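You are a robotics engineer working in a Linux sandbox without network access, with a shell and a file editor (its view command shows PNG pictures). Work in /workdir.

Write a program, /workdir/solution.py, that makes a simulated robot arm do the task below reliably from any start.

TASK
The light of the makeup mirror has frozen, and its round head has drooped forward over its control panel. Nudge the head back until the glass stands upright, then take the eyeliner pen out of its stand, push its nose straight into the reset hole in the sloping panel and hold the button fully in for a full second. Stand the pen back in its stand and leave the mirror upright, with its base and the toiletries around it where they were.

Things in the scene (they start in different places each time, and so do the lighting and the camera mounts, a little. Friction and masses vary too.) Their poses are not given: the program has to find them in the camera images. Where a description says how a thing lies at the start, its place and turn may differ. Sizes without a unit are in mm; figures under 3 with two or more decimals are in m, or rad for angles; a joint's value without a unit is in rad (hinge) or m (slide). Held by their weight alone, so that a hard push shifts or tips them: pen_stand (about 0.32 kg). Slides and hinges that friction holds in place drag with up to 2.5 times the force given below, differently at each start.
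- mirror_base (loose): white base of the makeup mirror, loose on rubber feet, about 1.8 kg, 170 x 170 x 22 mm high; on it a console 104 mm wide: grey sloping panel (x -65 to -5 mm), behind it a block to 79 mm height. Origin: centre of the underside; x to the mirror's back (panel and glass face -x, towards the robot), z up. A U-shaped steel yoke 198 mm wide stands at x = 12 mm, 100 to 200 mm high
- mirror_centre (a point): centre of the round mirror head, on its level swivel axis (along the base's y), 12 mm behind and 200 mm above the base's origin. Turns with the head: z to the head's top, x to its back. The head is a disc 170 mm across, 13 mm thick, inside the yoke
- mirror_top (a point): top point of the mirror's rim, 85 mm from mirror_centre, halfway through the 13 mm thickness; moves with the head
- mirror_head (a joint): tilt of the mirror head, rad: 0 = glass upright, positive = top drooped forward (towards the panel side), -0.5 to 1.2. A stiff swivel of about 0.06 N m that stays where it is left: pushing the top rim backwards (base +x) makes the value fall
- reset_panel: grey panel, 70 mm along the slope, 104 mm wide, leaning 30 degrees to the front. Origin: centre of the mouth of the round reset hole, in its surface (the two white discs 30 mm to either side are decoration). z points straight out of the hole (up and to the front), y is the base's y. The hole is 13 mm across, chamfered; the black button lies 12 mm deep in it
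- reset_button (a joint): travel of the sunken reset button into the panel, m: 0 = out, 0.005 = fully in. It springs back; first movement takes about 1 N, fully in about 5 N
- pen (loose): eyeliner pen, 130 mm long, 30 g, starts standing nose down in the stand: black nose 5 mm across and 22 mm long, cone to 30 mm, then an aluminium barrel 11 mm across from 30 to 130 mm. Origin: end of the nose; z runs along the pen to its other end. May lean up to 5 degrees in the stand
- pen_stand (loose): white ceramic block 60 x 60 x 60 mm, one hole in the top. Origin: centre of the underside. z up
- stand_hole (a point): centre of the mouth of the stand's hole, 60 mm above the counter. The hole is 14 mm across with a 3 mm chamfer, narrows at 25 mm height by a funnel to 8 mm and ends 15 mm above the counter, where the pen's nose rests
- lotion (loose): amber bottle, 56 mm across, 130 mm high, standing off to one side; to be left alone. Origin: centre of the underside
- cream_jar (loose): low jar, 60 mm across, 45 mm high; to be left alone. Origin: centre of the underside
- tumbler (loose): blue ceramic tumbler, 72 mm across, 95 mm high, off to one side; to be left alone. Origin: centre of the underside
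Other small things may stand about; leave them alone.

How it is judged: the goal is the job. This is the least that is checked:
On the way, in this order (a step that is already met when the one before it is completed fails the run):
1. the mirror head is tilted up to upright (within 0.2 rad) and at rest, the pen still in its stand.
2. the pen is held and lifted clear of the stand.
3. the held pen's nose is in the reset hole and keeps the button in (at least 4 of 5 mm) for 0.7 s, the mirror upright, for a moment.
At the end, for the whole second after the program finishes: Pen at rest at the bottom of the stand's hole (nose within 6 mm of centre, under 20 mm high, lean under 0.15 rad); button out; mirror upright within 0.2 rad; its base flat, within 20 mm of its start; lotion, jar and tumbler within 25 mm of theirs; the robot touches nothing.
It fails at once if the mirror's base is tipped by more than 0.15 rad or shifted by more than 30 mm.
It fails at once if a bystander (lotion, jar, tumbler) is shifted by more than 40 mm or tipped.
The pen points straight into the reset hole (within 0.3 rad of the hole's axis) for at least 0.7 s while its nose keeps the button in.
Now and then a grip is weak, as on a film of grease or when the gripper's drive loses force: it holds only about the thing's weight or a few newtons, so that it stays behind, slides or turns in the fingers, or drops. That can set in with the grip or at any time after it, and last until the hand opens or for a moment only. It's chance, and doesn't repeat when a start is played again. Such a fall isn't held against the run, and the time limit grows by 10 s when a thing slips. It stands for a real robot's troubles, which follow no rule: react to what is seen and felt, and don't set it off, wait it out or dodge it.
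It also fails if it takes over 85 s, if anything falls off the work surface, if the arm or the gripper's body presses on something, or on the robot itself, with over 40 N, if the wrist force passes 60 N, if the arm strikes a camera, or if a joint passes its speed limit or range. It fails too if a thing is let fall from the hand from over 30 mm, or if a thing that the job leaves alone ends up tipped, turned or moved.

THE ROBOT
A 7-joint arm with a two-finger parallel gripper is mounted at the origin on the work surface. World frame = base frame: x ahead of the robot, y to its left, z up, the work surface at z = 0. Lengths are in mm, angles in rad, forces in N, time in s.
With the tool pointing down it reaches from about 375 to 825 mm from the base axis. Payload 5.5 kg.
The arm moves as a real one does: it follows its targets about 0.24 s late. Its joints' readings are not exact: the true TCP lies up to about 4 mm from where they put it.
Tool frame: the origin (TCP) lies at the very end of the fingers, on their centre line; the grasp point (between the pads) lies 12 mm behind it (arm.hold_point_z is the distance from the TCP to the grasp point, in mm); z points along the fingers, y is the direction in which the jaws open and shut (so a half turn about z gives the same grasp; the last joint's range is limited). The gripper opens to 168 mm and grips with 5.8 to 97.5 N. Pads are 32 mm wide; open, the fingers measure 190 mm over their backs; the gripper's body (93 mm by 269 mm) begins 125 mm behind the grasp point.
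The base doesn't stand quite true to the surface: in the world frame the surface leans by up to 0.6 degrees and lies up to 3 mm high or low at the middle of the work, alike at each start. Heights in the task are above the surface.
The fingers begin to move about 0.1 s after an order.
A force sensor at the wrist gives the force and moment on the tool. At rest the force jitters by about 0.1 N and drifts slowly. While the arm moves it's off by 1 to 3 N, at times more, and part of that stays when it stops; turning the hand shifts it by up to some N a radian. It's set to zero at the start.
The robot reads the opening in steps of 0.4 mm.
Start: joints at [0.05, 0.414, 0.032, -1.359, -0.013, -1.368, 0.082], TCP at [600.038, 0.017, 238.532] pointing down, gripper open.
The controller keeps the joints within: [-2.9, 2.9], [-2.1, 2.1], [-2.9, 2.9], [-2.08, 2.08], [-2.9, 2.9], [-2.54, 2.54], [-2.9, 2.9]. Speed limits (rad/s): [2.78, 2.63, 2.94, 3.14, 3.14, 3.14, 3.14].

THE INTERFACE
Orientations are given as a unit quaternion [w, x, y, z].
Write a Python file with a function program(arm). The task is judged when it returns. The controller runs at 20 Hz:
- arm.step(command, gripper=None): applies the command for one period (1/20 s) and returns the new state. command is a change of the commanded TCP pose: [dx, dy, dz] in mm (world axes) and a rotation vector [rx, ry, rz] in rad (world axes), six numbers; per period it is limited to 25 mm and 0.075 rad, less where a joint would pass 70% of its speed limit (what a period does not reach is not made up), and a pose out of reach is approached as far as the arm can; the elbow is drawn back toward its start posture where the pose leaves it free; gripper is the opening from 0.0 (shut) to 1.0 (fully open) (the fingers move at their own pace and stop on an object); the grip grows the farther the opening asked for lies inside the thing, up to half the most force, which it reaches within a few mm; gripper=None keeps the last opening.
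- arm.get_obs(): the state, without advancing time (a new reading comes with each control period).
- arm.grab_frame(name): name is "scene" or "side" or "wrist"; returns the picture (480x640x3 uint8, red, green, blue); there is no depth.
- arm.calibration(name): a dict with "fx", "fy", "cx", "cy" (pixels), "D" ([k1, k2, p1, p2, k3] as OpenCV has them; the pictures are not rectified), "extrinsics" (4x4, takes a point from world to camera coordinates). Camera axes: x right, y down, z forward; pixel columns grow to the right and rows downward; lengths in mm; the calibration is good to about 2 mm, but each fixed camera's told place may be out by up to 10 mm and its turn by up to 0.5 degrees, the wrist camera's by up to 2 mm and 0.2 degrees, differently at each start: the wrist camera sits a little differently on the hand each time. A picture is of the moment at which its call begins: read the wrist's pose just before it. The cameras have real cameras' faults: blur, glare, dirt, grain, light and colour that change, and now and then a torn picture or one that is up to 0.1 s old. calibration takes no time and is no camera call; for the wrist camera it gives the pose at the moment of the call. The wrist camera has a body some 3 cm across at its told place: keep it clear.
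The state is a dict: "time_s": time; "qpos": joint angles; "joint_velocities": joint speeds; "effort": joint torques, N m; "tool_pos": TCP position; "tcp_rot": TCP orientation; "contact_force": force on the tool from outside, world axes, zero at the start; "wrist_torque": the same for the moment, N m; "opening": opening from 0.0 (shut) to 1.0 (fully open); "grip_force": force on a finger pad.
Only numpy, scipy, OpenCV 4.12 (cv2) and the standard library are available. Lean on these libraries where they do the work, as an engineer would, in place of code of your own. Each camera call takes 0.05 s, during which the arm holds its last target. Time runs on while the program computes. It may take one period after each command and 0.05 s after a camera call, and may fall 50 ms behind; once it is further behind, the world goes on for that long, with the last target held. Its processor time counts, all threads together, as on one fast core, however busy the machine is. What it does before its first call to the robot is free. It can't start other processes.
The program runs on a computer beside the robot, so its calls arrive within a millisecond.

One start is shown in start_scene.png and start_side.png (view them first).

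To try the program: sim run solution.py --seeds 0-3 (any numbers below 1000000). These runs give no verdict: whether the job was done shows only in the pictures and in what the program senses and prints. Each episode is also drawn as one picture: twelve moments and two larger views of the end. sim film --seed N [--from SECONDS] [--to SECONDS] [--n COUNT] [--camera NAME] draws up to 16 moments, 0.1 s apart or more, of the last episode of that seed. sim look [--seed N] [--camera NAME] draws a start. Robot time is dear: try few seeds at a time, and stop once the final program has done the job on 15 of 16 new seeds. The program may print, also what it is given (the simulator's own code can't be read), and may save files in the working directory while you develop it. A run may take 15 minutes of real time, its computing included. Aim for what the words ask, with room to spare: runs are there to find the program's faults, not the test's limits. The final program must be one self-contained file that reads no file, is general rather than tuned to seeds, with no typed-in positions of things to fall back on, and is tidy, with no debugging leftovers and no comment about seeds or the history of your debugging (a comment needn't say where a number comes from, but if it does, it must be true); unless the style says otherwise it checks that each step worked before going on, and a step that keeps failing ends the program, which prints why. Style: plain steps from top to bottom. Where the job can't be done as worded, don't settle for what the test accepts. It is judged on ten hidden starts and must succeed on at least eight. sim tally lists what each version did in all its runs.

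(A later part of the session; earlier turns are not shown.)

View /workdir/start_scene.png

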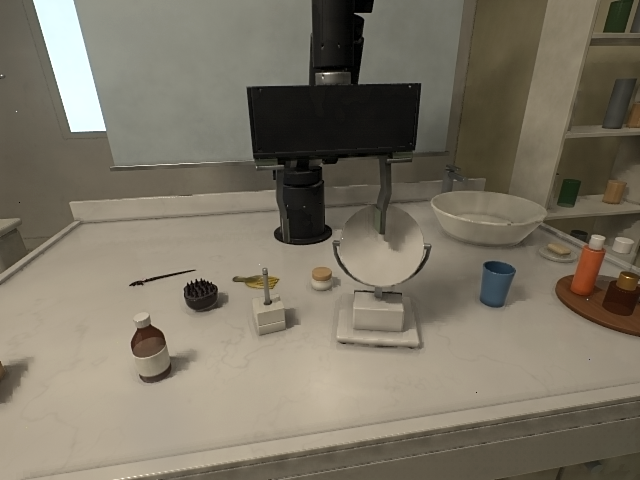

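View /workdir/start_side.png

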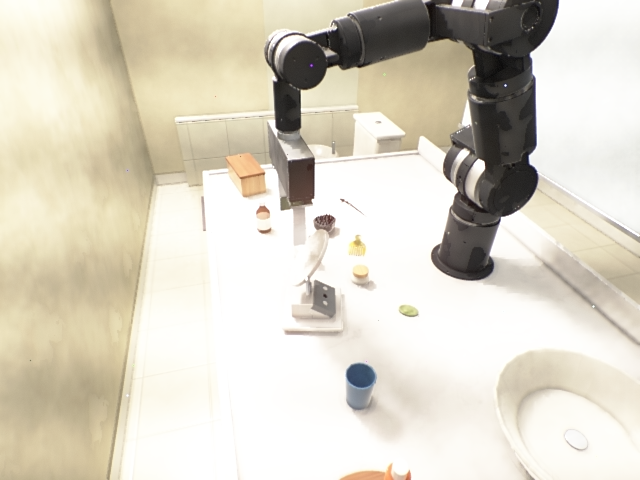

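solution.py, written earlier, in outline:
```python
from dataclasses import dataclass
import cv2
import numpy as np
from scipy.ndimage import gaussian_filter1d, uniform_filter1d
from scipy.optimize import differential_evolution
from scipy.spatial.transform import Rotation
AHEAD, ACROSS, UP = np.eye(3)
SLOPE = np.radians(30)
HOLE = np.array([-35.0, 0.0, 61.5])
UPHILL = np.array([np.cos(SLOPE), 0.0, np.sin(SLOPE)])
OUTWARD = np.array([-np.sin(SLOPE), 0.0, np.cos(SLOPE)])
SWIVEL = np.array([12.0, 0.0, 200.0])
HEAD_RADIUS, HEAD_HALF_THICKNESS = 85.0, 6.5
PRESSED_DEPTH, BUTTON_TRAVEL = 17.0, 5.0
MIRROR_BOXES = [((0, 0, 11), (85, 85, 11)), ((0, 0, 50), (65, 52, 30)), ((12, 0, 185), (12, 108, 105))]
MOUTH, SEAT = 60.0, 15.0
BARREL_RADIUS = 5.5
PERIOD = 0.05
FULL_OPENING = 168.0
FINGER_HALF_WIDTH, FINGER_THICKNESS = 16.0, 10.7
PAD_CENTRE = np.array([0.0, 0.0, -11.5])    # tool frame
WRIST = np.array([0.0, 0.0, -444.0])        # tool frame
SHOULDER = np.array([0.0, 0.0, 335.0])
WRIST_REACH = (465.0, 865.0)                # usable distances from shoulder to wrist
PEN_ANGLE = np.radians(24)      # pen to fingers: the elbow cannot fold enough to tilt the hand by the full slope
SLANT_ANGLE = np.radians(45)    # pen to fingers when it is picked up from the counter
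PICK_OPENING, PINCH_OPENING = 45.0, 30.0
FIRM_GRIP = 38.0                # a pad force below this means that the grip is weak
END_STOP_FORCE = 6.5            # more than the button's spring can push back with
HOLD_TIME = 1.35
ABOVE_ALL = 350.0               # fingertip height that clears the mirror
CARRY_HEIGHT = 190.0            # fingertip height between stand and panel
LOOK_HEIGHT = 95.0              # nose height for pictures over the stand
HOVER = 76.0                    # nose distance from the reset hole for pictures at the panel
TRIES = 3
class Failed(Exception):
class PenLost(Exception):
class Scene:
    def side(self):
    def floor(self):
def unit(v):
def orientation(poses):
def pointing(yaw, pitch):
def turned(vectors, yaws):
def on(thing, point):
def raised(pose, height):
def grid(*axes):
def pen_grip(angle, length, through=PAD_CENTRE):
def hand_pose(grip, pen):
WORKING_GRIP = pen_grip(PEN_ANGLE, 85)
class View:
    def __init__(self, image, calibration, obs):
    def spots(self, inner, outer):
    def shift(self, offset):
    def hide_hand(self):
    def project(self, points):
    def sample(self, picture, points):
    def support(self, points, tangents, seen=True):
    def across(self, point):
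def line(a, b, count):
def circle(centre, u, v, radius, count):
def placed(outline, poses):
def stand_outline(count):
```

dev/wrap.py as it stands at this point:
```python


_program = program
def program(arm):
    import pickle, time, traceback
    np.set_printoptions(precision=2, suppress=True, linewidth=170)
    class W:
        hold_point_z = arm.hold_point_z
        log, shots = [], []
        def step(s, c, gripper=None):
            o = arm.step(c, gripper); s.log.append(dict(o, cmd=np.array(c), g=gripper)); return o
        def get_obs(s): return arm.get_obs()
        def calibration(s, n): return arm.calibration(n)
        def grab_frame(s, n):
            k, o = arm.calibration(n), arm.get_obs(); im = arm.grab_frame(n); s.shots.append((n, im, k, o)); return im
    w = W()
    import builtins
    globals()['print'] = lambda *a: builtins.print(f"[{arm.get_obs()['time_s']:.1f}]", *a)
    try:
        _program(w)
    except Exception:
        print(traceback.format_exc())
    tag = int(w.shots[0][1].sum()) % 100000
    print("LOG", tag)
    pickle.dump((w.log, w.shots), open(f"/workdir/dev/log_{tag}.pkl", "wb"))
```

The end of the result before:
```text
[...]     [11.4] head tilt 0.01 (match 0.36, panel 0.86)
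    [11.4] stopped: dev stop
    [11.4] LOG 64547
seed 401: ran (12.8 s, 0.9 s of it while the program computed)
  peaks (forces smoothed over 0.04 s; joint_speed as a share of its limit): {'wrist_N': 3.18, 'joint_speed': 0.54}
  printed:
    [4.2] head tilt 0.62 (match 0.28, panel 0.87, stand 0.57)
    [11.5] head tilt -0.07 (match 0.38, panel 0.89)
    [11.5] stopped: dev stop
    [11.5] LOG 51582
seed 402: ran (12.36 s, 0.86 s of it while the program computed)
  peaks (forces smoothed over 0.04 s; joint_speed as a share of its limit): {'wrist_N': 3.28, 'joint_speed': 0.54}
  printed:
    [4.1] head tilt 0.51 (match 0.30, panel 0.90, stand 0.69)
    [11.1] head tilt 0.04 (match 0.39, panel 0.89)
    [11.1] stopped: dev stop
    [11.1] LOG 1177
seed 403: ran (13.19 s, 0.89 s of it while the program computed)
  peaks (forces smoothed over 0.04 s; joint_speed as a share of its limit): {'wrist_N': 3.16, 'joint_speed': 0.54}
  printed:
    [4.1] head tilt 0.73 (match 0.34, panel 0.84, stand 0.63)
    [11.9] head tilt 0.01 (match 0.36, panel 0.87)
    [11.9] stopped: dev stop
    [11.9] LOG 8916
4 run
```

```bash
cd /workdir/dev && cat > t21.py <<'E'
import sys,pickle,glob,numpy as np,cv2
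sys.path.insert(0,'..')
import solution as S
from scipy.signal import find_peaks
tilts=np.arange(-0.5,1.2,0.01); rows=[]
for tag in (64547,51582,1177,8916):
    log,sh=pickle.load(open(f'log_{tag}.pkl','rb'))
    mirror,wo=pickle.load(open(f'mm_{tag}.pkl','rb'))
    scs=[];ims=[]
    for n,im,k,o in sh[-2:]:
        v=S.View(im,k,o); v.shift(v.tool.apply(wo*S.ACROSS)); v.hide_hand()
        scs.append(S.gaussian_filter1d(S.head_score(v,mirror,tilts),2))
        ims.append((im*(230/np.percentile(im,98))).clip(0,255).astype(np.uint8)[60:330,170:490])
    rows.append(np.vstack(ims))
    for name,sc in zip(('above','front','both'),scs+[np.mean(scs,0)]):
        p=find_peaks(sc)[0];p=p[np.argsort(-sc[p])[:3]]
        print(tag,name,[(round(tilts[i],2),round(float(sc[i]),2)) for i in p])
cv2.imwrite('m.png',np.hstack(rows)[...,::-1])
E
python3 t21.py | sed 's/np.float64//g'
```

View /workdir/dev/m.png

```text
64547 above [((0.01), 0.4), ((-0.28), 0.32), ((0.48), 0.22)]
64547 front [((0.36), 0.33), ((0.02), 0.33), ((0.6), 0.23)]
64547 both [((0.01), 0.36), ((0.37), 0.22), ((0.61), 0.18)]
51582 above [((-0.09), 0.47), ((0.06), 0.21), ((0.49), 0.19)]
51582 front [((-0.05), 0.38), ((0.51), 0.33), ((0.32), 0.22)]
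51582 both [((-0.07), 0.38), ((0.5), 0.25), ((0.34), 0.17)]
1177 above [((0.03), 0.37), ((-0.09), 0.3), ((-0.32), 0.23)]
1177 front [((0.05), 0.45), ((0.35), 0.34), ((0.56), 0.31)]
1177 both [((0.04), 0.39), ((-0.09), 0.26), ((0.55), 0.22)]
8916 above [((0.0), 0.32), ((-0.26), 0.3), ((0.49), 0.19)]
8916 front [((0.01), 0.41), ((0.36), 0.32), ((-0.16), 0.24)]
8916 both [((0.01), 0.36), ((0.42), 0.2), ((0.36), 0.2)]
```

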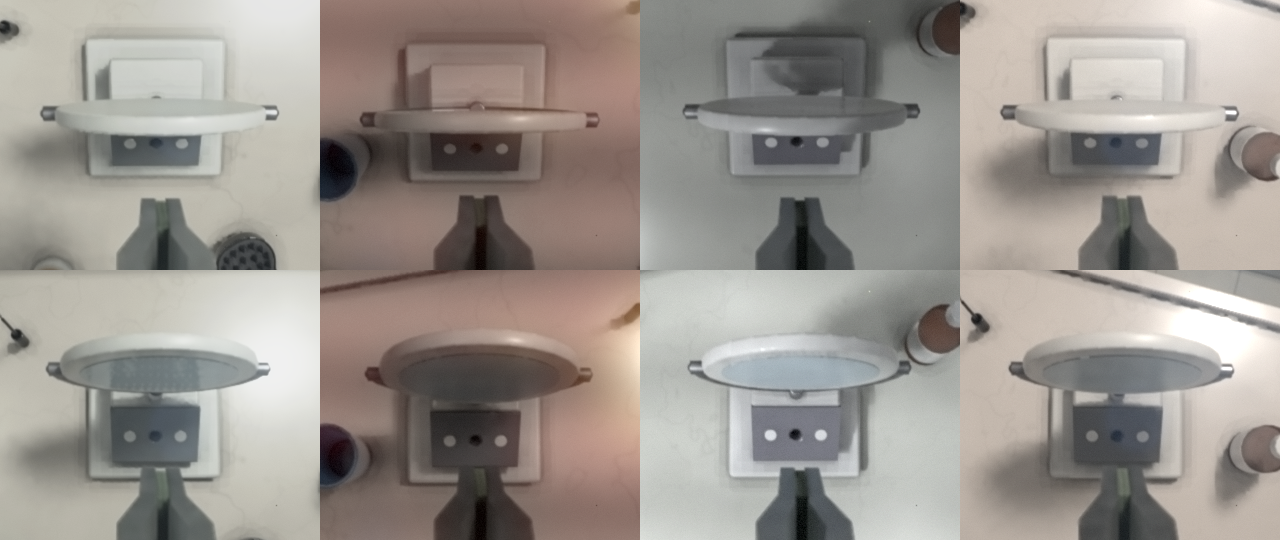

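```bash
cd /workdir && md5sum solution.py && awk 'length>120' solution.py | wc -l && sim run solution.py --seeds 500-507
```

```text
77aaafca1d316e0317badbbfb3f621dd  solution.py
0
seed 500: ran (39.73 s, 1.53 s of it while the program computed)
  peaks (forces smoothed over 0.04 s; joint_speed as a share of its limit): {'wrist_N': 18.0, 'joint_speed': 0.54}
  printed:
    head tilt 0.58 (match 0.41, panel 0.90, stand 0.53)
    head tilt 0.00 (match 0.36, panel 0.90)
    evidence that the pen is in the stand: 0.35
    nose at x 34.6, z 65.2 in the hand, angle 0.42 (match 0.80)
    at the panel: match 0.94, pen match 0.78, pen moved 0.5 mm, pad force 49 N
    button held in for 1.4 s at 17.3 N, 19.9 mm deep
    press: held
    nose at x 35.6, z 65.2 in the hand, angle 0.42 (match 0.80)
    nose lowered to 19 mm
    evidence that the pen is in the stand: 0.35
    done: mirror upright, button pressed, pen back in its stand
seed 501: ran (40.05 s, 1.5 s of it while the program computed)
  peaks (forces smoothed over 0.04 s; joint_speed as a share of its limit): {'wrist_N': 11.08, 'joint_speed': 0.54}
  printed:
    head tilt 0.55 (match 0.34, panel 0.90, stand 0.58)
    head tilt -0.07 (match 0.38, panel 0.89)
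    evidence that the pen is in the stand: 0.89
    nose at x 34.2, z 60.7 in the hand, angle 0.40 (match 0.85)
    at the panel: match 0.92, pen match 0.74, pen moved 0.4 mm, pad force 49 N
    button held in for 1.4 s at 9.6 N, 20.6 mm deep
    press: held
    nose at x 34.3, z 60.9 in the hand, angle 0.40 (match 0.82)
    nose lowered to 19 mm
    evidence that the pen is in the stand: 0.76
    done: mirror upright, button pressed, pen back in its stand
seed 502: ran (38.68 s, 1.48 s of it while the program computed)
  peaks (forces smoothed over 0.04 s; joint_speed as a share of its limit): {'wrist_N': 17.09, 'joint_speed': 0.54}
  printed:
    head tilt 0.50 (match 0.36, panel 0.96, stand 0.59)
    head tilt 0.00 (match 0.37, panel 0.89)
    evidence that the pen is in the stand: 0.69
    nose at x 34.6, z 64.2 in the hand, angle 0.42 (match 0.91)
    at the panel: match 0.97, pen match 0.70, pen moved 0.5 mm, pad force 49 N
    button held in for 1.4 s at 16.7 N, 19.5 mm deep
    press: held
    nose at x 35.9, z 64.2 in the hand, angle 0.42 (match 0.91)
    nose lowered to 19 mm
    evidence that the pen is in the stand: 0.61
    done: mirror upright, button pressed, pen back in its stand
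seed 503: ran (55.51 s, 2.21 s of it while the program computed)
  peaks (forces smoothed over 0.04 s; joint_speed as a share of its limit): {'wrist_N': 17.75, 'joint_speed': 0.54}
  printed:
    head tilt 0.61 (match 0.34, panel 0.90, stand 0.50)
    head tilt 0.02 (match 0.41, panel 0.93)
    evidence that the pen is in the stand: 0.69
    nose at x 35.0, z 63.9 in the hand, angle 0.42 (match 0.85)
    at the panel: match 1.04, pen match 0.86, pen moved 0.0 mm, pad force 14 N
    press: slipped
    nose at x 35.1, z 64.4 in the hand, angle 0.40 (match 0.80)
    nose lowered to 19 mm
    evidence that the pen is in the stand: 0.74
    nose at x 34.7, z 65.6 in the hand, angle 0.43 (match 0.90)
    at the panel: match 1.03, pen match 0.86, pen moved 0.0 mm, pad force 49 N
    button held in for 1.4 s at 17.6 N, 20.1 mm deep
    press: held
    nose at x 35.1, z 65.6 in the hand, angle 0.43 (match 0.84)
    nose lowered to 19 mm
    evidence that the pen is in the stand: 0.75
    done: mirror upright, button pressed, pen back in its stand
seed 504: ran (38.75 s, 1.45 s of it while the program computed)
  peaks (forces smoothed over 0.04 s; joint_speed as a share of its limit): {'wrist_N': 19.44, 'joint_speed': 0.54}
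  printed:
    head tilt 0.57 (match 0.27, panel 0.94, stand 0.67)
    head tilt 0.05 (match 0.36, panel 0.89)
    evidence that the pen is in the stand: 0.55
    nose at x 36.8, z 62.4 in the hand, angle 0.40 (match 0.79)
    at the panel: match 0.88, pen match 0.79, pen moved 0.2 mm, pad force 49 N
    button held in for 1.4 s at 8.0 N, 16.7 mm deep
    press: held
    nose at x 37.3, z 63.2 in the hand, angle 0.40 (match 0.84)
    nose lowered to 19 mm
    evidence that the pen is in the stand: 0.50
    done: mirror upright, button pressed, pen back in its stand
seed 505: ran (40.45 s, 1.55 s of it while the program computed)
  peaks (forces smoothed over 0.04 s; joint_speed as a share of its limit): {'wrist_N': 17.56, 'joint_speed': 0.54}
  printed:
    head tilt 0.63 (match 0.29, panel 0.93, stand 0.59)
    head tilt 0.01 (match 0.33, panel 0.92)
    evidence that the pen is in the stand: 0.55
    nose at x 35.6, z 65.9 in the hand, angle 0.41 (match 0.93)
    at the panel: match 0.98, pen match 0.76, pen moved 0.0 mm, pad force 49 N
    button held in for 1.4 s at 8.7 N, 19.8 mm deep
    press: held
    nose at x 36.0, z 66.1 in the hand, angle 0.40 (match 0.94)
    nose lowered to 19 mm
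    evidence that the pen is in the stand: 0.53
    done: mirror upright, button pressed, pen back in its stand
seed 506: ran (39.33 s, 1.53 s of it while the program computed)
  peaks (forces smoothed over 0.04 s; joint_speed as a share of its limit): {'wrist_N': 10.82, 'joint_speed': 0.54}
  printed:
    head tilt 0.47 (match 0.35, panel 0.91, stand 0.67)
    head tilt -0.05 (match 0.33, panel 0.85)
    evidence that the pen is in the stand: 0.86
    nose at x 33.1, z 64.3 in the hand, angle 0.38 (match 0.84)
    at the panel: match 0.92, pen match 0.86, pen moved 0.0 mm, pad force 49 N
    button held in for 1.4 s at 9.7 N, 20.9 mm deep
    press: held
    nose at x 33.1, z 64.4 in the hand, angle 0.39 (match 0.86)
    nose lowered to 19 mm
    evidence that the pen is in the stand: 0.78
    done: mirror upright, button pressed, pen back in its stand
seed 507: ran (39.16 s, 1.46 s of it while the program computed)
  peaks (forces smoothed over 0.04 s; joint_speed as a share of its limit): {'wrist_N': 12.35, 'joint_speed': 0.54}
  printed:
    head tilt 0.65 (match 0.32, panel 0.98, stand 0.73)
    head tilt -0.03 (match 0.42, panel 0.87)
    evidence that the pen is in the stand: 0.59
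    nose at x 33.8, z 62.6 in the hand, angle 0.39 (match 0.83)
    at the panel: match 0.95, pen match 0.69, pen moved 0.0 mm, pad force 49 N
    button held in for 1.4 s at 8.9 N, 18.7 mm deep
    press: held
    nose at x 34.0, z 63.4 in the hand, angle 0.39 (match 0.89)
    nose lowered to 19 mm
    evidence that the pen is in the stand: 0.74
    done: mirror upright, button pressed, pen back in its stand
seed 500 drawn, picture: /workdir/pics/film_104_500.png
seed 501 drawn, picture: /workdir/pics/film_104_501.png
seed 502 drawn, picture: /workdir/pics/film_104_502.png
seed 503 drawn, picture: /workdir/pics/film_104_503.png
seed 504 drawn, picture: /workdir/pics/film_104_504.png
seed 505 drawn, picture: /workdir/pics/film_104_505.png
seed 506 drawn, picture: /workdir/pics/film_104_506.png
seed 507 drawn, picture: /workdir/pics/film_104_507.png
8 run
```

```bash
cd /workdir && sim run solution.py --seeds 508-515
```

```text
seed 508: ran (39.35 s, 1.5 s of it while the program computed)
  peaks (forces smoothed over 0.04 s; joint_speed as a share of its limit): {'wrist_N': 16.68, 'joint_speed': 0.54}
  printed:
    head tilt 0.61 (match 0.32, panel 0.87, stand 0.67)
    head tilt 0.01 (match 0.34, panel 0.93)
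    evidence that the pen is in the stand: 0.65
    nose at x 35.9, z 63.8 in the hand, angle 0.42 (match 0.91)
    at the panel: match 0.96, pen match 0.72, pen moved 0.0 mm, pad force 49 N
    button held in for 1.4 s at 11.0 N, 18.4 mm deep
    press: held
    nose at x 36.1, z 64.4 in the hand, angle 0.41 (match 0.92)
    nose lowered to 19 mm
    evidence that the pen is in the stand: 0.64
    done: mirror upright, button pressed, pen back in its stand
seed 509: ran (39.09 s, 1.59 s of it while the program computed)
  peaks (forces smoothed over 0.04 s; joint_speed as a share of its limit): {'wrist_N': 18.56, 'joint_speed': 0.54}
  printed:
    head tilt 0.67 (match 0.31, panel 0.88, stand 0.58)
    head tilt 0.01 (match 0.37, panel 0.89)
    evidence that the pen is in the stand: 0.69
    nose at x 35.8, z 64.2 in the hand, angle 0.42 (match 0.94)
    at the panel: match 0.93, pen match 0.74, pen moved 2.0 mm, pad force 49 N
    button held in for 1.4 s at 12.5 N, 15.0 mm deep
    press: held
    nose at x 38.2, z 66.9 in the hand, angle 0.42 (match 0.96)
    nose lowered to 19 mm
    evidence that the pen is in the stand: 0.70
    done: mirror upright, button pressed, pen back in its stand
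seed 510: ran (39.0 s, 1.45 s of it while the program computed)
  peaks (forces smoothed over 0.04 s; joint_speed as a share of its limit): {'wrist_N': 11.24, 'joint_speed': 0.54}
  printed:
    head tilt 0.68 (match 0.34, panel 0.94, stand 0.61)
    head tilt -0.05 (match 0.37, panel 0.88)
    evidence that the pen is in the stand: 0.49
    nose at x 34.6, z 63.3 in the hand, angle 0.40 (match 0.82)
    at the panel: match 0.91, pen match 0.75, pen moved 0.2 mm, pad force 49 N
    button held in for 1.4 s at 9.7 N, 19.9 mm deep
    press: held
    nose at x 35.2, z 63.9 in the hand, angle 0.40 (match 0.87)
    nose lowered to 19 mm
    evidence that the pen is in the stand: 0.46
    done: mirror upright, button pressed, pen back in its stand
seed 511: ran (39.25 s, 1.55 s of it while the program computed)
  peaks (forces smoothed over 0.04 s; joint_speed as a share of its limit): {'wrist_N': 11.02, 'joint_speed': 0.54}
  printed:
    head tilt 0.50 (match 0.41, panel 0.96, stand 0.66)
    head tilt -0.03 (match 0.45, panel 0.88)
    evidence that the pen is in the stand: 0.65
    nose at x 34.5, z 63.2 in the hand, angle 0.39 (match 0.82)
    at the panel: match 0.94, pen match 0.86, pen moved 0.0 mm, pad force 49 N
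    button held in for 1.4 s at 9.7 N, 18.7 mm deep
    press: held
    nose at x 34.6, z 63.0 in the hand, angle 0.38 (match 0.75)
    nose lowered to 19 mm
    evidence that the pen is in the stand: 0.66
    done: mirror upright, button pressed, pen back in its stand
seed 512: ran (38.81 s, 1.56 s of it while the program computed)
  peaks (forces smoothed over 0.04 s; joint_speed as a share of its limit): {'wrist_N': 11.36, 'joint_speed': 0.54}
  printed:
    head tilt 0.60 (match 0.38, panel 0.87, stand 0.69)
    head tilt -0.03 (match 0.39, panel 0.85)
    evidence that the pen is in the stand: 0.54
    nose at x 33.8, z 64.3 in the hand, angle 0.38 (match 0.79)
    at the panel: match 0.90, pen match 0.85, pen moved 0.0 mm, pad force 49 N
    button held in for 1.4 s at 9.7 N, 20.4 mm deep
    press: held
    nose at x 34.1, z 64.5 in the hand, angle 0.38 (match 0.88)
    nose lowered to 19 mm
    evidence that the pen is in the stand: 0.70
    done: mirror upright, button pressed, pen back in its stand
seed 513: ran (39.05 s, 1.6 s of it while the program computed)
  peaks (forces smoothed over 0.04 s; joint_speed as a share of its limit): {'wrist_N': 18.37, 'joint_speed': 0.54}
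  printed:
    head tilt 0.69 (match 0.22, panel 0.86, stand 0.65)
    head tilt 0.00 (match 0.38, panel 0.82)
    evidence that the pen is in the stand: 0.55
    nose at x 35.9, z 64.7 in the hand, angle 0.42 (match 0.82)
    at the panel: match 0.87, pen match 0.88, pen moved 0.0 mm, pad force 49 N
    button held in for 1.4 s at 9.2 N, 18.2 mm deep
    press: held
    nose at x 36.5, z 65.0 in the hand, angle 0.42 (match 0.81)
    nose lowered to 19 mm
    evidence that the pen is in the stand: 0.58
    done: mirror upright, button pressed, pen back in its stand
seed 514: ran (40.22 s, 1.52 s of it while the program computed)
  peaks (forces smoothed over 0.04 s; joint_speed as a share of its limit): {'wrist_N': 10.36, 'joint_speed': 0.54}
  printed:
    head tilt 0.52 (match 0.44, panel 0.85, stand 0.60)
    head tilt -0.07 (match 0.46, panel 0.84)
    evidence that the pen is in the stand: 0.59
    nose at x 33.9, z 63.1 in the hand, angle 0.40 (match 0.80)
    at the panel: match 0.93, pen match 0.67, pen moved 0.0 mm, pad force 49 N
    button held in for 1.4 s at 9.6 N, 19.1 mm deep
    press: held
    nose at x 33.8, z 63.1 in the hand, angle 0.40 (match 0.86)
    nose lowered to 19 mm
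    evidence that the pen is in the stand: 0.55
    done: mirror upright, button pressed, pen back in its stand
seed 515: ran (38.99 s, 1.49 s of it while the program computed)
  peaks (forces smoothed over 0.04 s; joint_speed as a share of its limit): {'wrist_N': 14.77, 'joint_speed': 0.54}
  printed:
    head tilt 0.45 (match 0.40, panel 0.95, stand 0.54)
    head tilt -0.05 (match 0.44, panel 0.90)
    evidence that the pen is in the stand: 0.36
    nose at x 34.3, z 64.9 in the hand, angle 0.42 (match 0.78)
    at the panel: match 0.98, pen match 0.81, pen moved 0.3 mm, pad force 49 N
    button held in for 1.4 s at 14.7 N, 21.3 mm deep
    press: held
    nose at x 35.5, z 65.3 in the hand, angle 0.42 (match 0.83)
    nose lowered to 19 mm
    evidence that the pen is in the stand: 0.44
    done: mirror upright, button pressed, pen back in its stand
seed 508 drawn, picture: /workdir/pics/film_112_508.png
seed 509 drawn, picture: /workdir/pics/film_112_509.png
seed 510 drawn, picture: /workdir/pics/film_112_510.png
seed 511 drawn, picture: /workdir/pics/film_112_511.png
seed 512 drawn, picture: /workdir/pics/film_112_512.png
seed 513 drawn, picture: /workdir/pics/film_112_513.png
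seed 514 drawn, picture: /workdir/pics/film_112_514.png
seed 515 drawn, picture: /workdir/pics/film_112_515.png
8 run
```

```bash
cd /workdir && python3 - <<'E'
import cv2,numpy as np
for name,run,seeds in (('a',104,range(500,508)),('b',112,range(508,516))):
    ims=[]
    for s in seeds:
        im=cv2.imread(f'pics/film_{run}_{s}.png')[675:]
        im=(im*(235/np.percentile(im,99))).clip(0,255).astype(np.uint8)
        cv2.putText(im,str(s),(10,60),0,1,(0,0,255),2)
        ims.append(cv2.resize(im,None,fx=.8,fy=.8,interpolation=cv2.INTER_AREA))
    cv2.imwrite(f'dev/end_{name}.png',np.vstack([np.hstack(ims[i:i+2]) for i in range(0,8,2)]))
E
sim tally | tail -3; md5sum solution.py; sim film --seed 509 --from 23 --to 30 --n 8 --camera wrist
```

View /workdir/dev/end_a.png

View /workdir/dev/end_b.png

```text
version 23, dev/cur.py: 1 runs, on seeds 400; peak wrist force 3 N, highest fall 0 mm, largest shift of a thing to be left alone 0 mm
version 24, dev/cur.py: 4 runs, on seeds 400-403; peak wrist force 3 N, highest fall 0 mm, largest shift of a thing to be left alone 0 mm
version 25, solution.py as it stands: 16 runs, on seeds 500-515; peak wrist force 19 N, highest fall 1 mm, largest shift of a thing to be left alone 0 mm
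77aaafca1d316e0317badbbfb3f621dd  solution.py
picture: /workdir/pics/part_4_509.png
```

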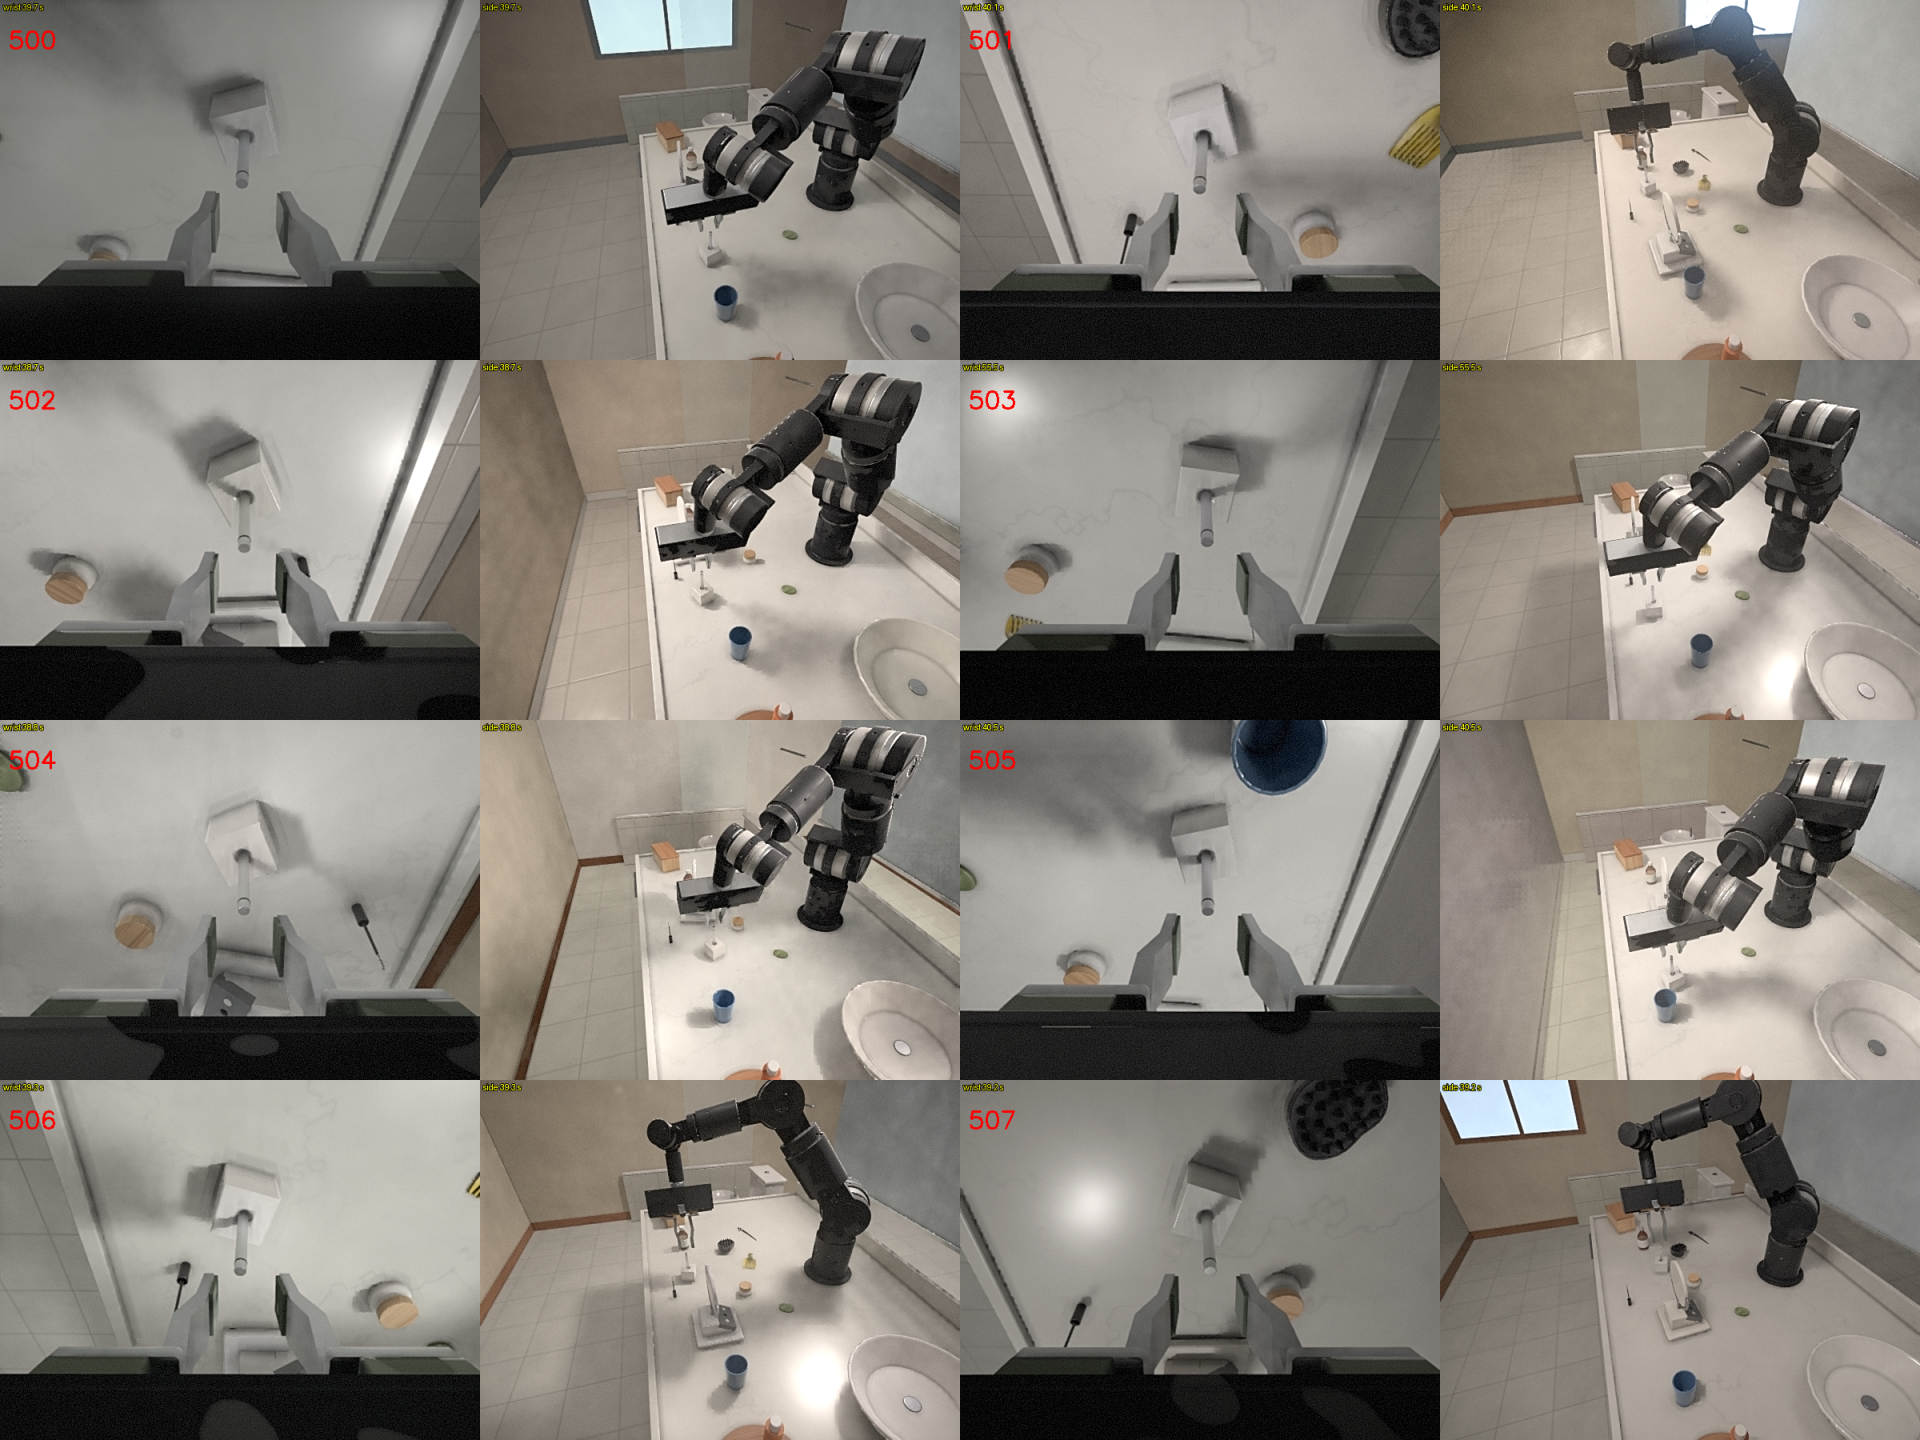

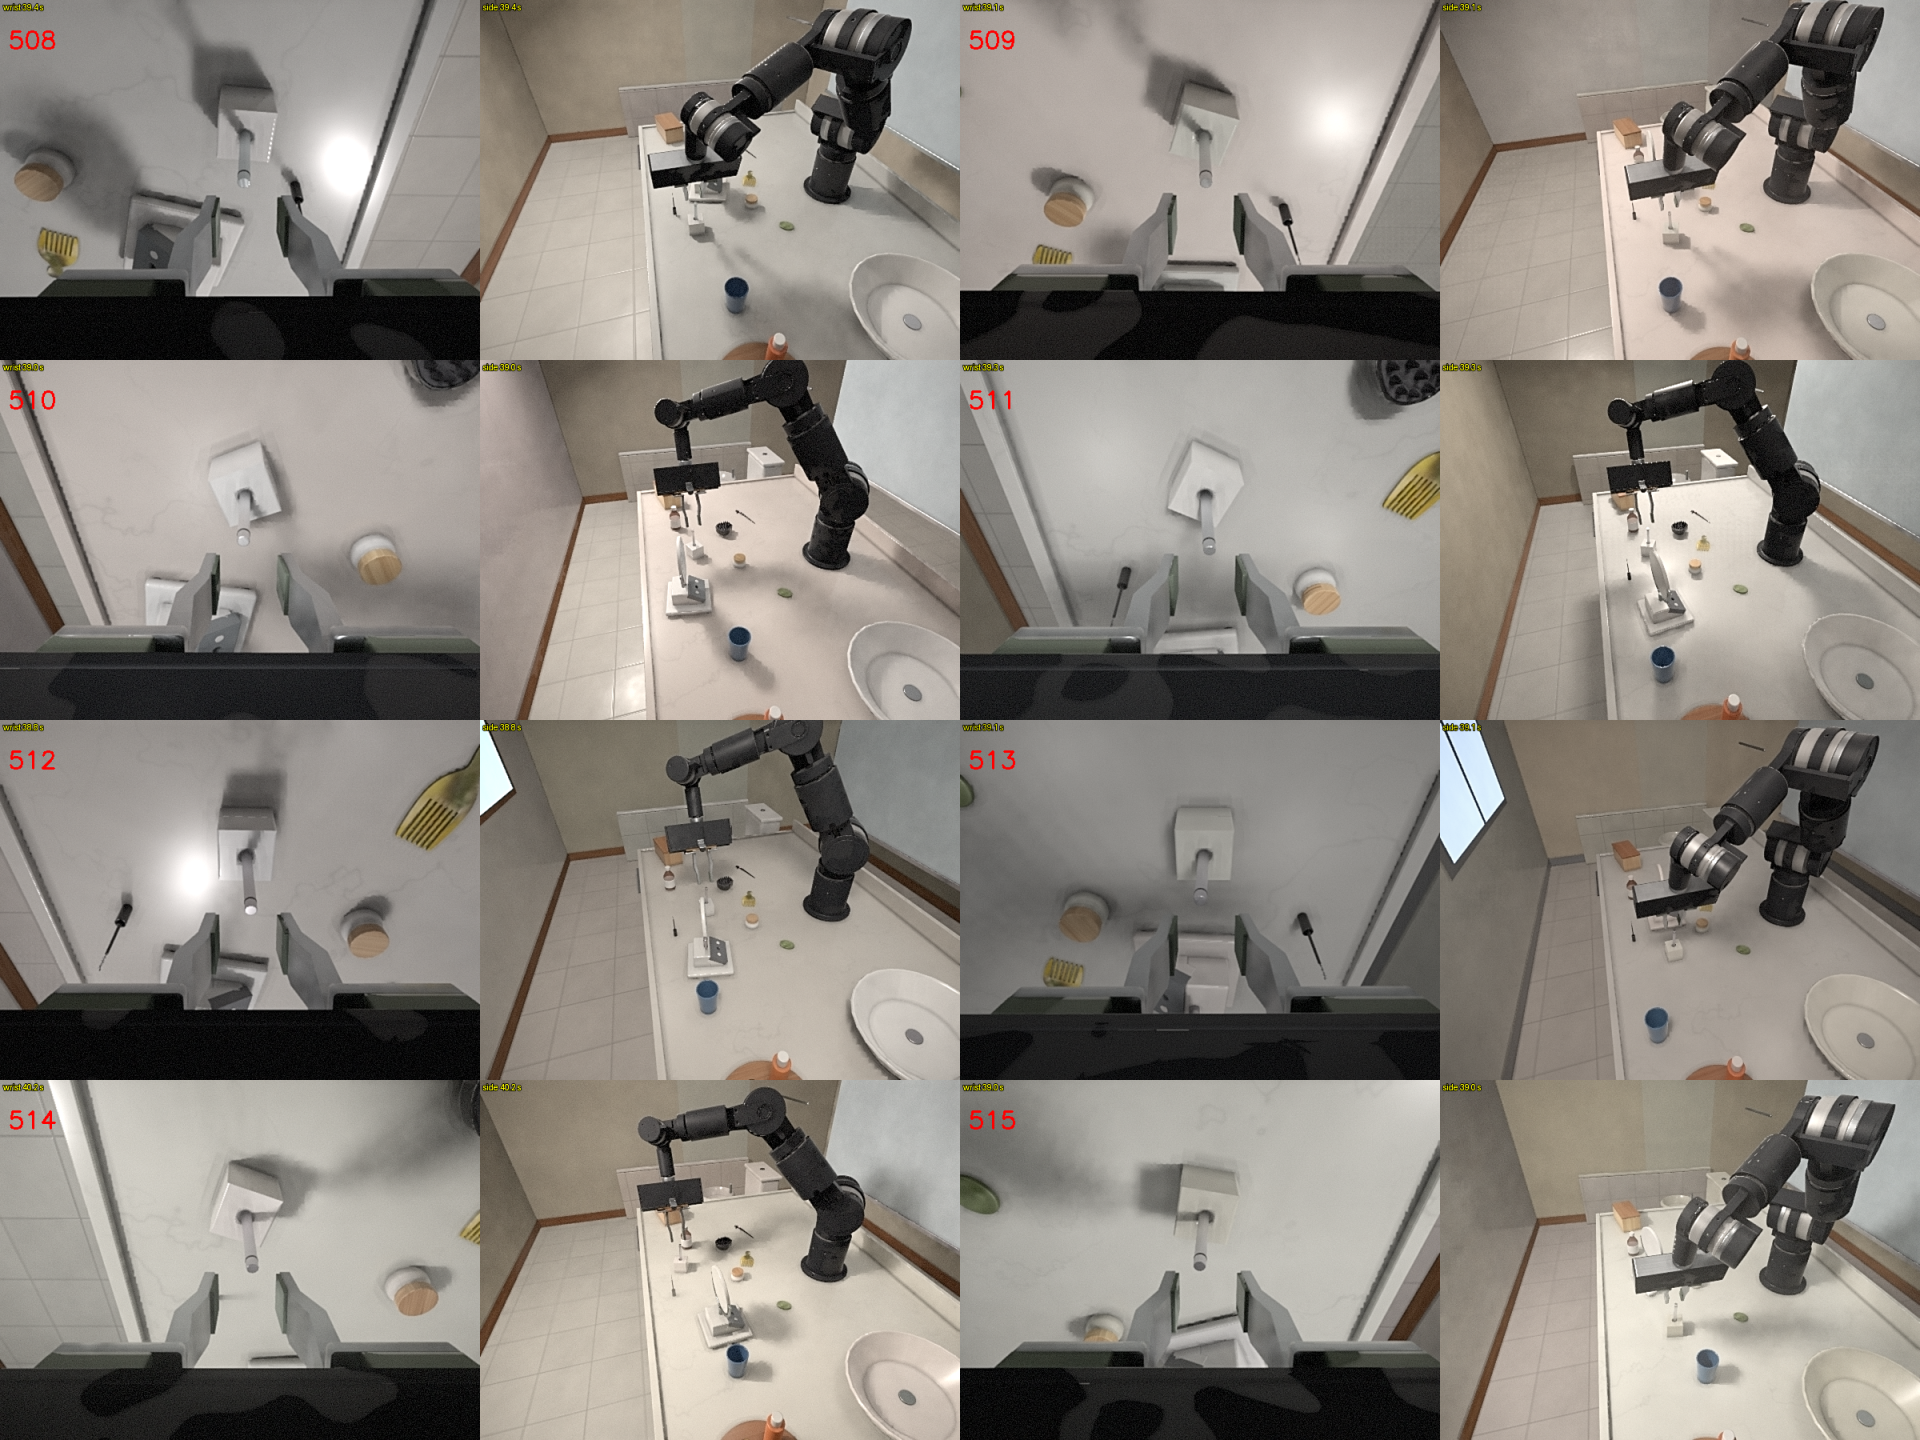

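View /workdir/pics/part_4_509.png

```bash
cd /workdir && for p in 500:39.5 502:38.5 503:55.3 504:38.5 505:40.2 508:39.1 509:38.8 513:38.8 515:38.7; do s=${p%:*}; t=${p#*:}; sim film --seed $s --from 0 --to $t --n 2 --camera scene; done | sed 's/picture: //' > dev/list.txt; python3 - <<'E'
import cv2,numpy as np
fs=open('/workdir/dev/list.txt').read().split()
ims=[]
for f in fs:
    im=cv2.imread(f); print(f,im.shape)
    im=(im*(235/np.percentile(im,99))).clip(0,255).astype(np.uint8)
    im=cv2.resize(im,(900,int(900*im.shape[0]/im.shape[1])),interpolation=cv2.INTER_AREA)
    cv2.putText(im,f[-7:-4],(10,60),0,1,(0,0,255),2); ims.append(im)
ims.append(ims[0]*0)
cv2.imwrite('/workdir/dev/end_c.png',np.vstack([np.hstack(ims[i:i+2]) for i in range(0,10,2)]))
E
```

View /workdir/dev/end_c.png

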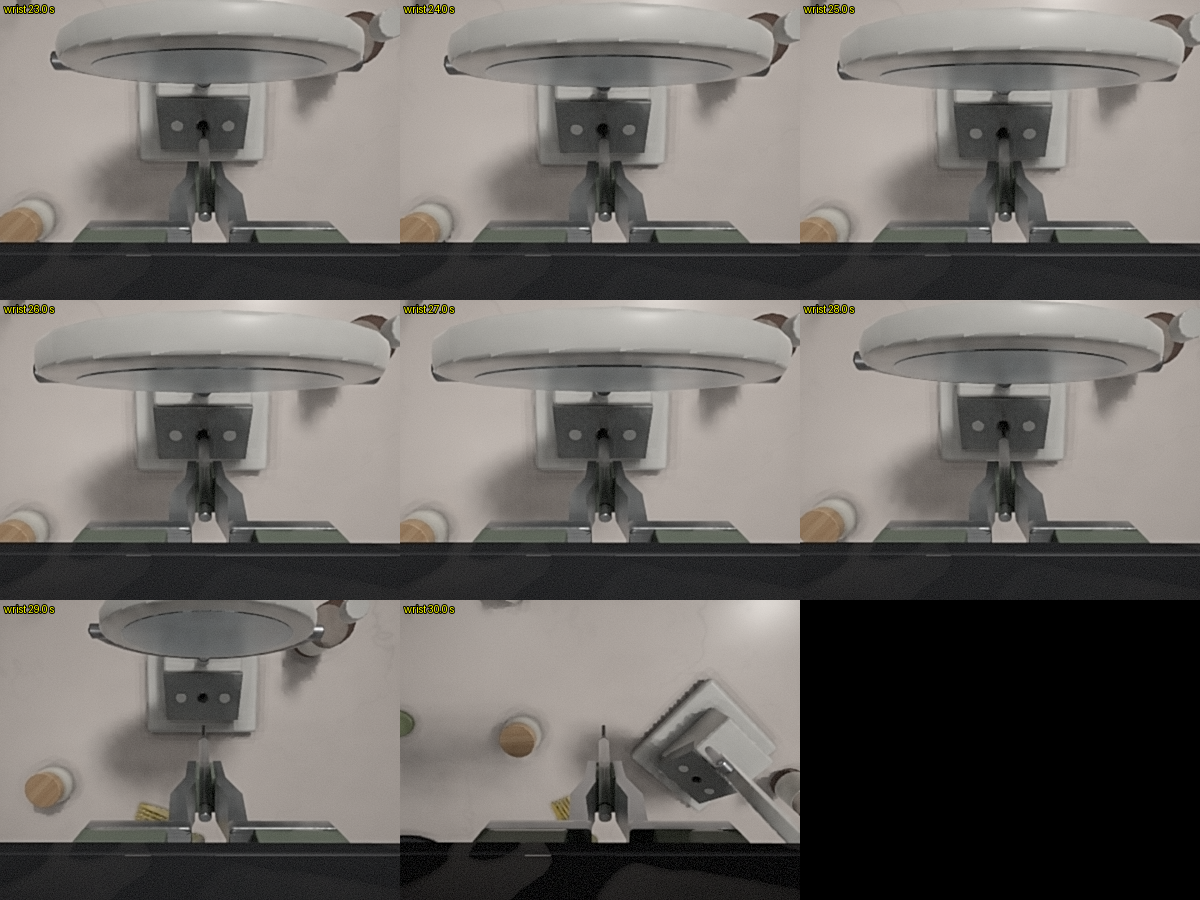

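```text
/workdir/pics/part_5_500.png (450, 1200, 3)
/workdir/pics/part_6_502.png (450, 1200, 3)
/workdir/pics/part_7_503.png (450, 1200, 3)
/workdir/pics/part_8_504.png (450, 1200, 3)
/workdir/pics/part_9_505.png (450, 1200, 3)
/workdir/pics/part_10_508.png (450, 1200, 3)
/workdir/pics/part_11_509.png (450, 1200, 3)
/workdir/pics/part_12_513.png (450, 1200, 3)
/workdir/pics/part_13_515.png (450, 1200, 3)
```

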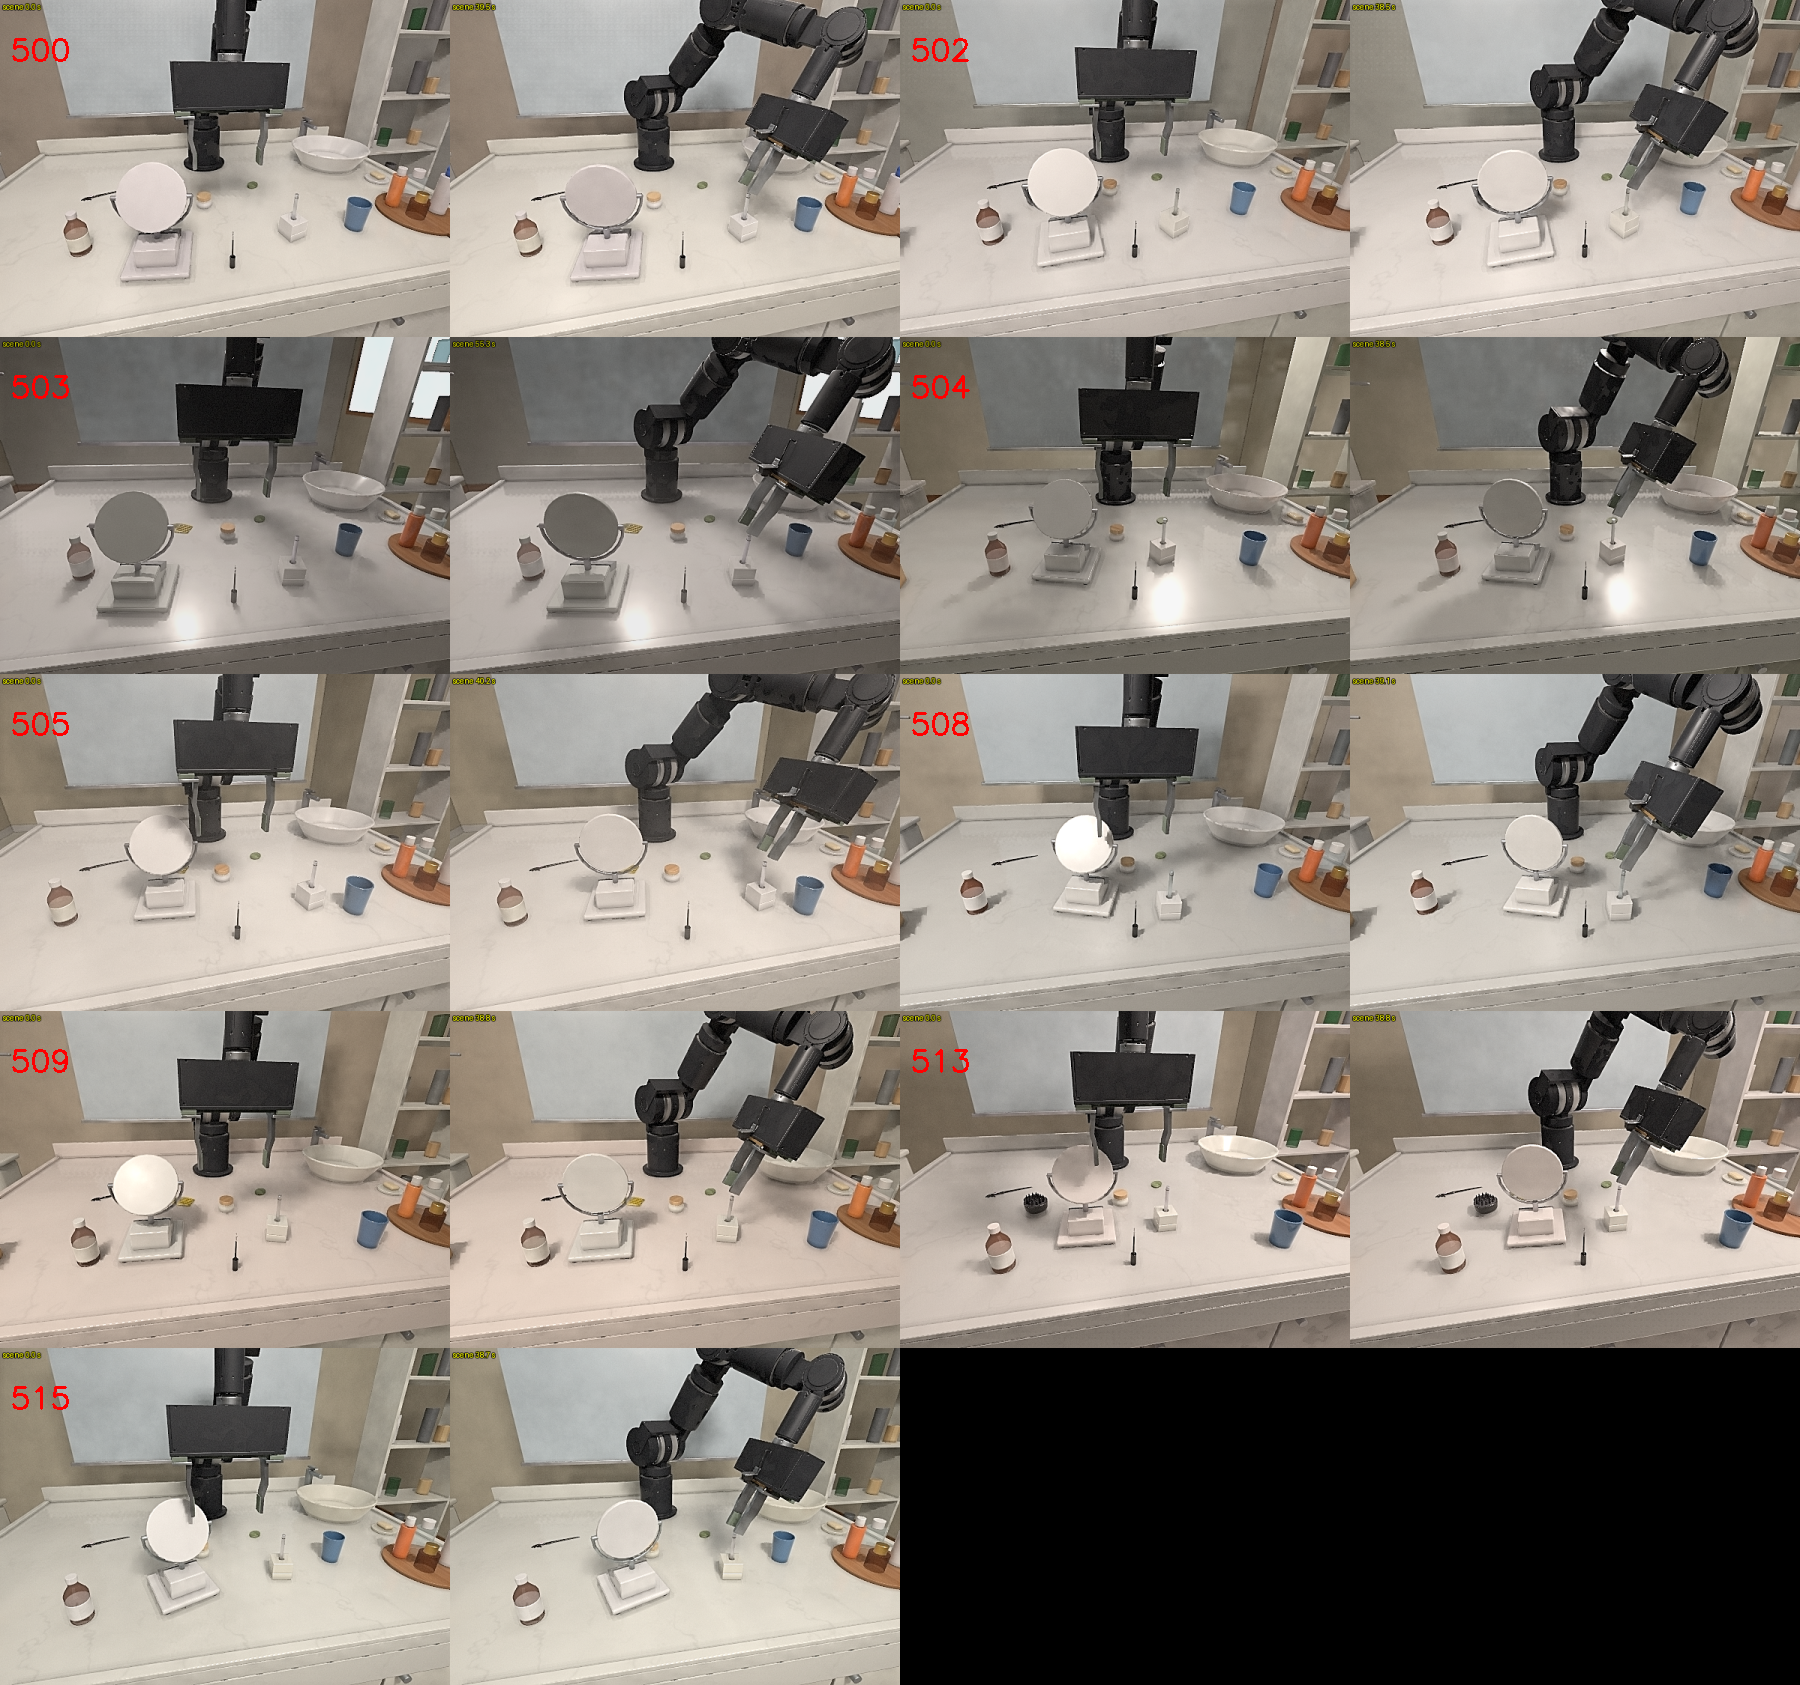

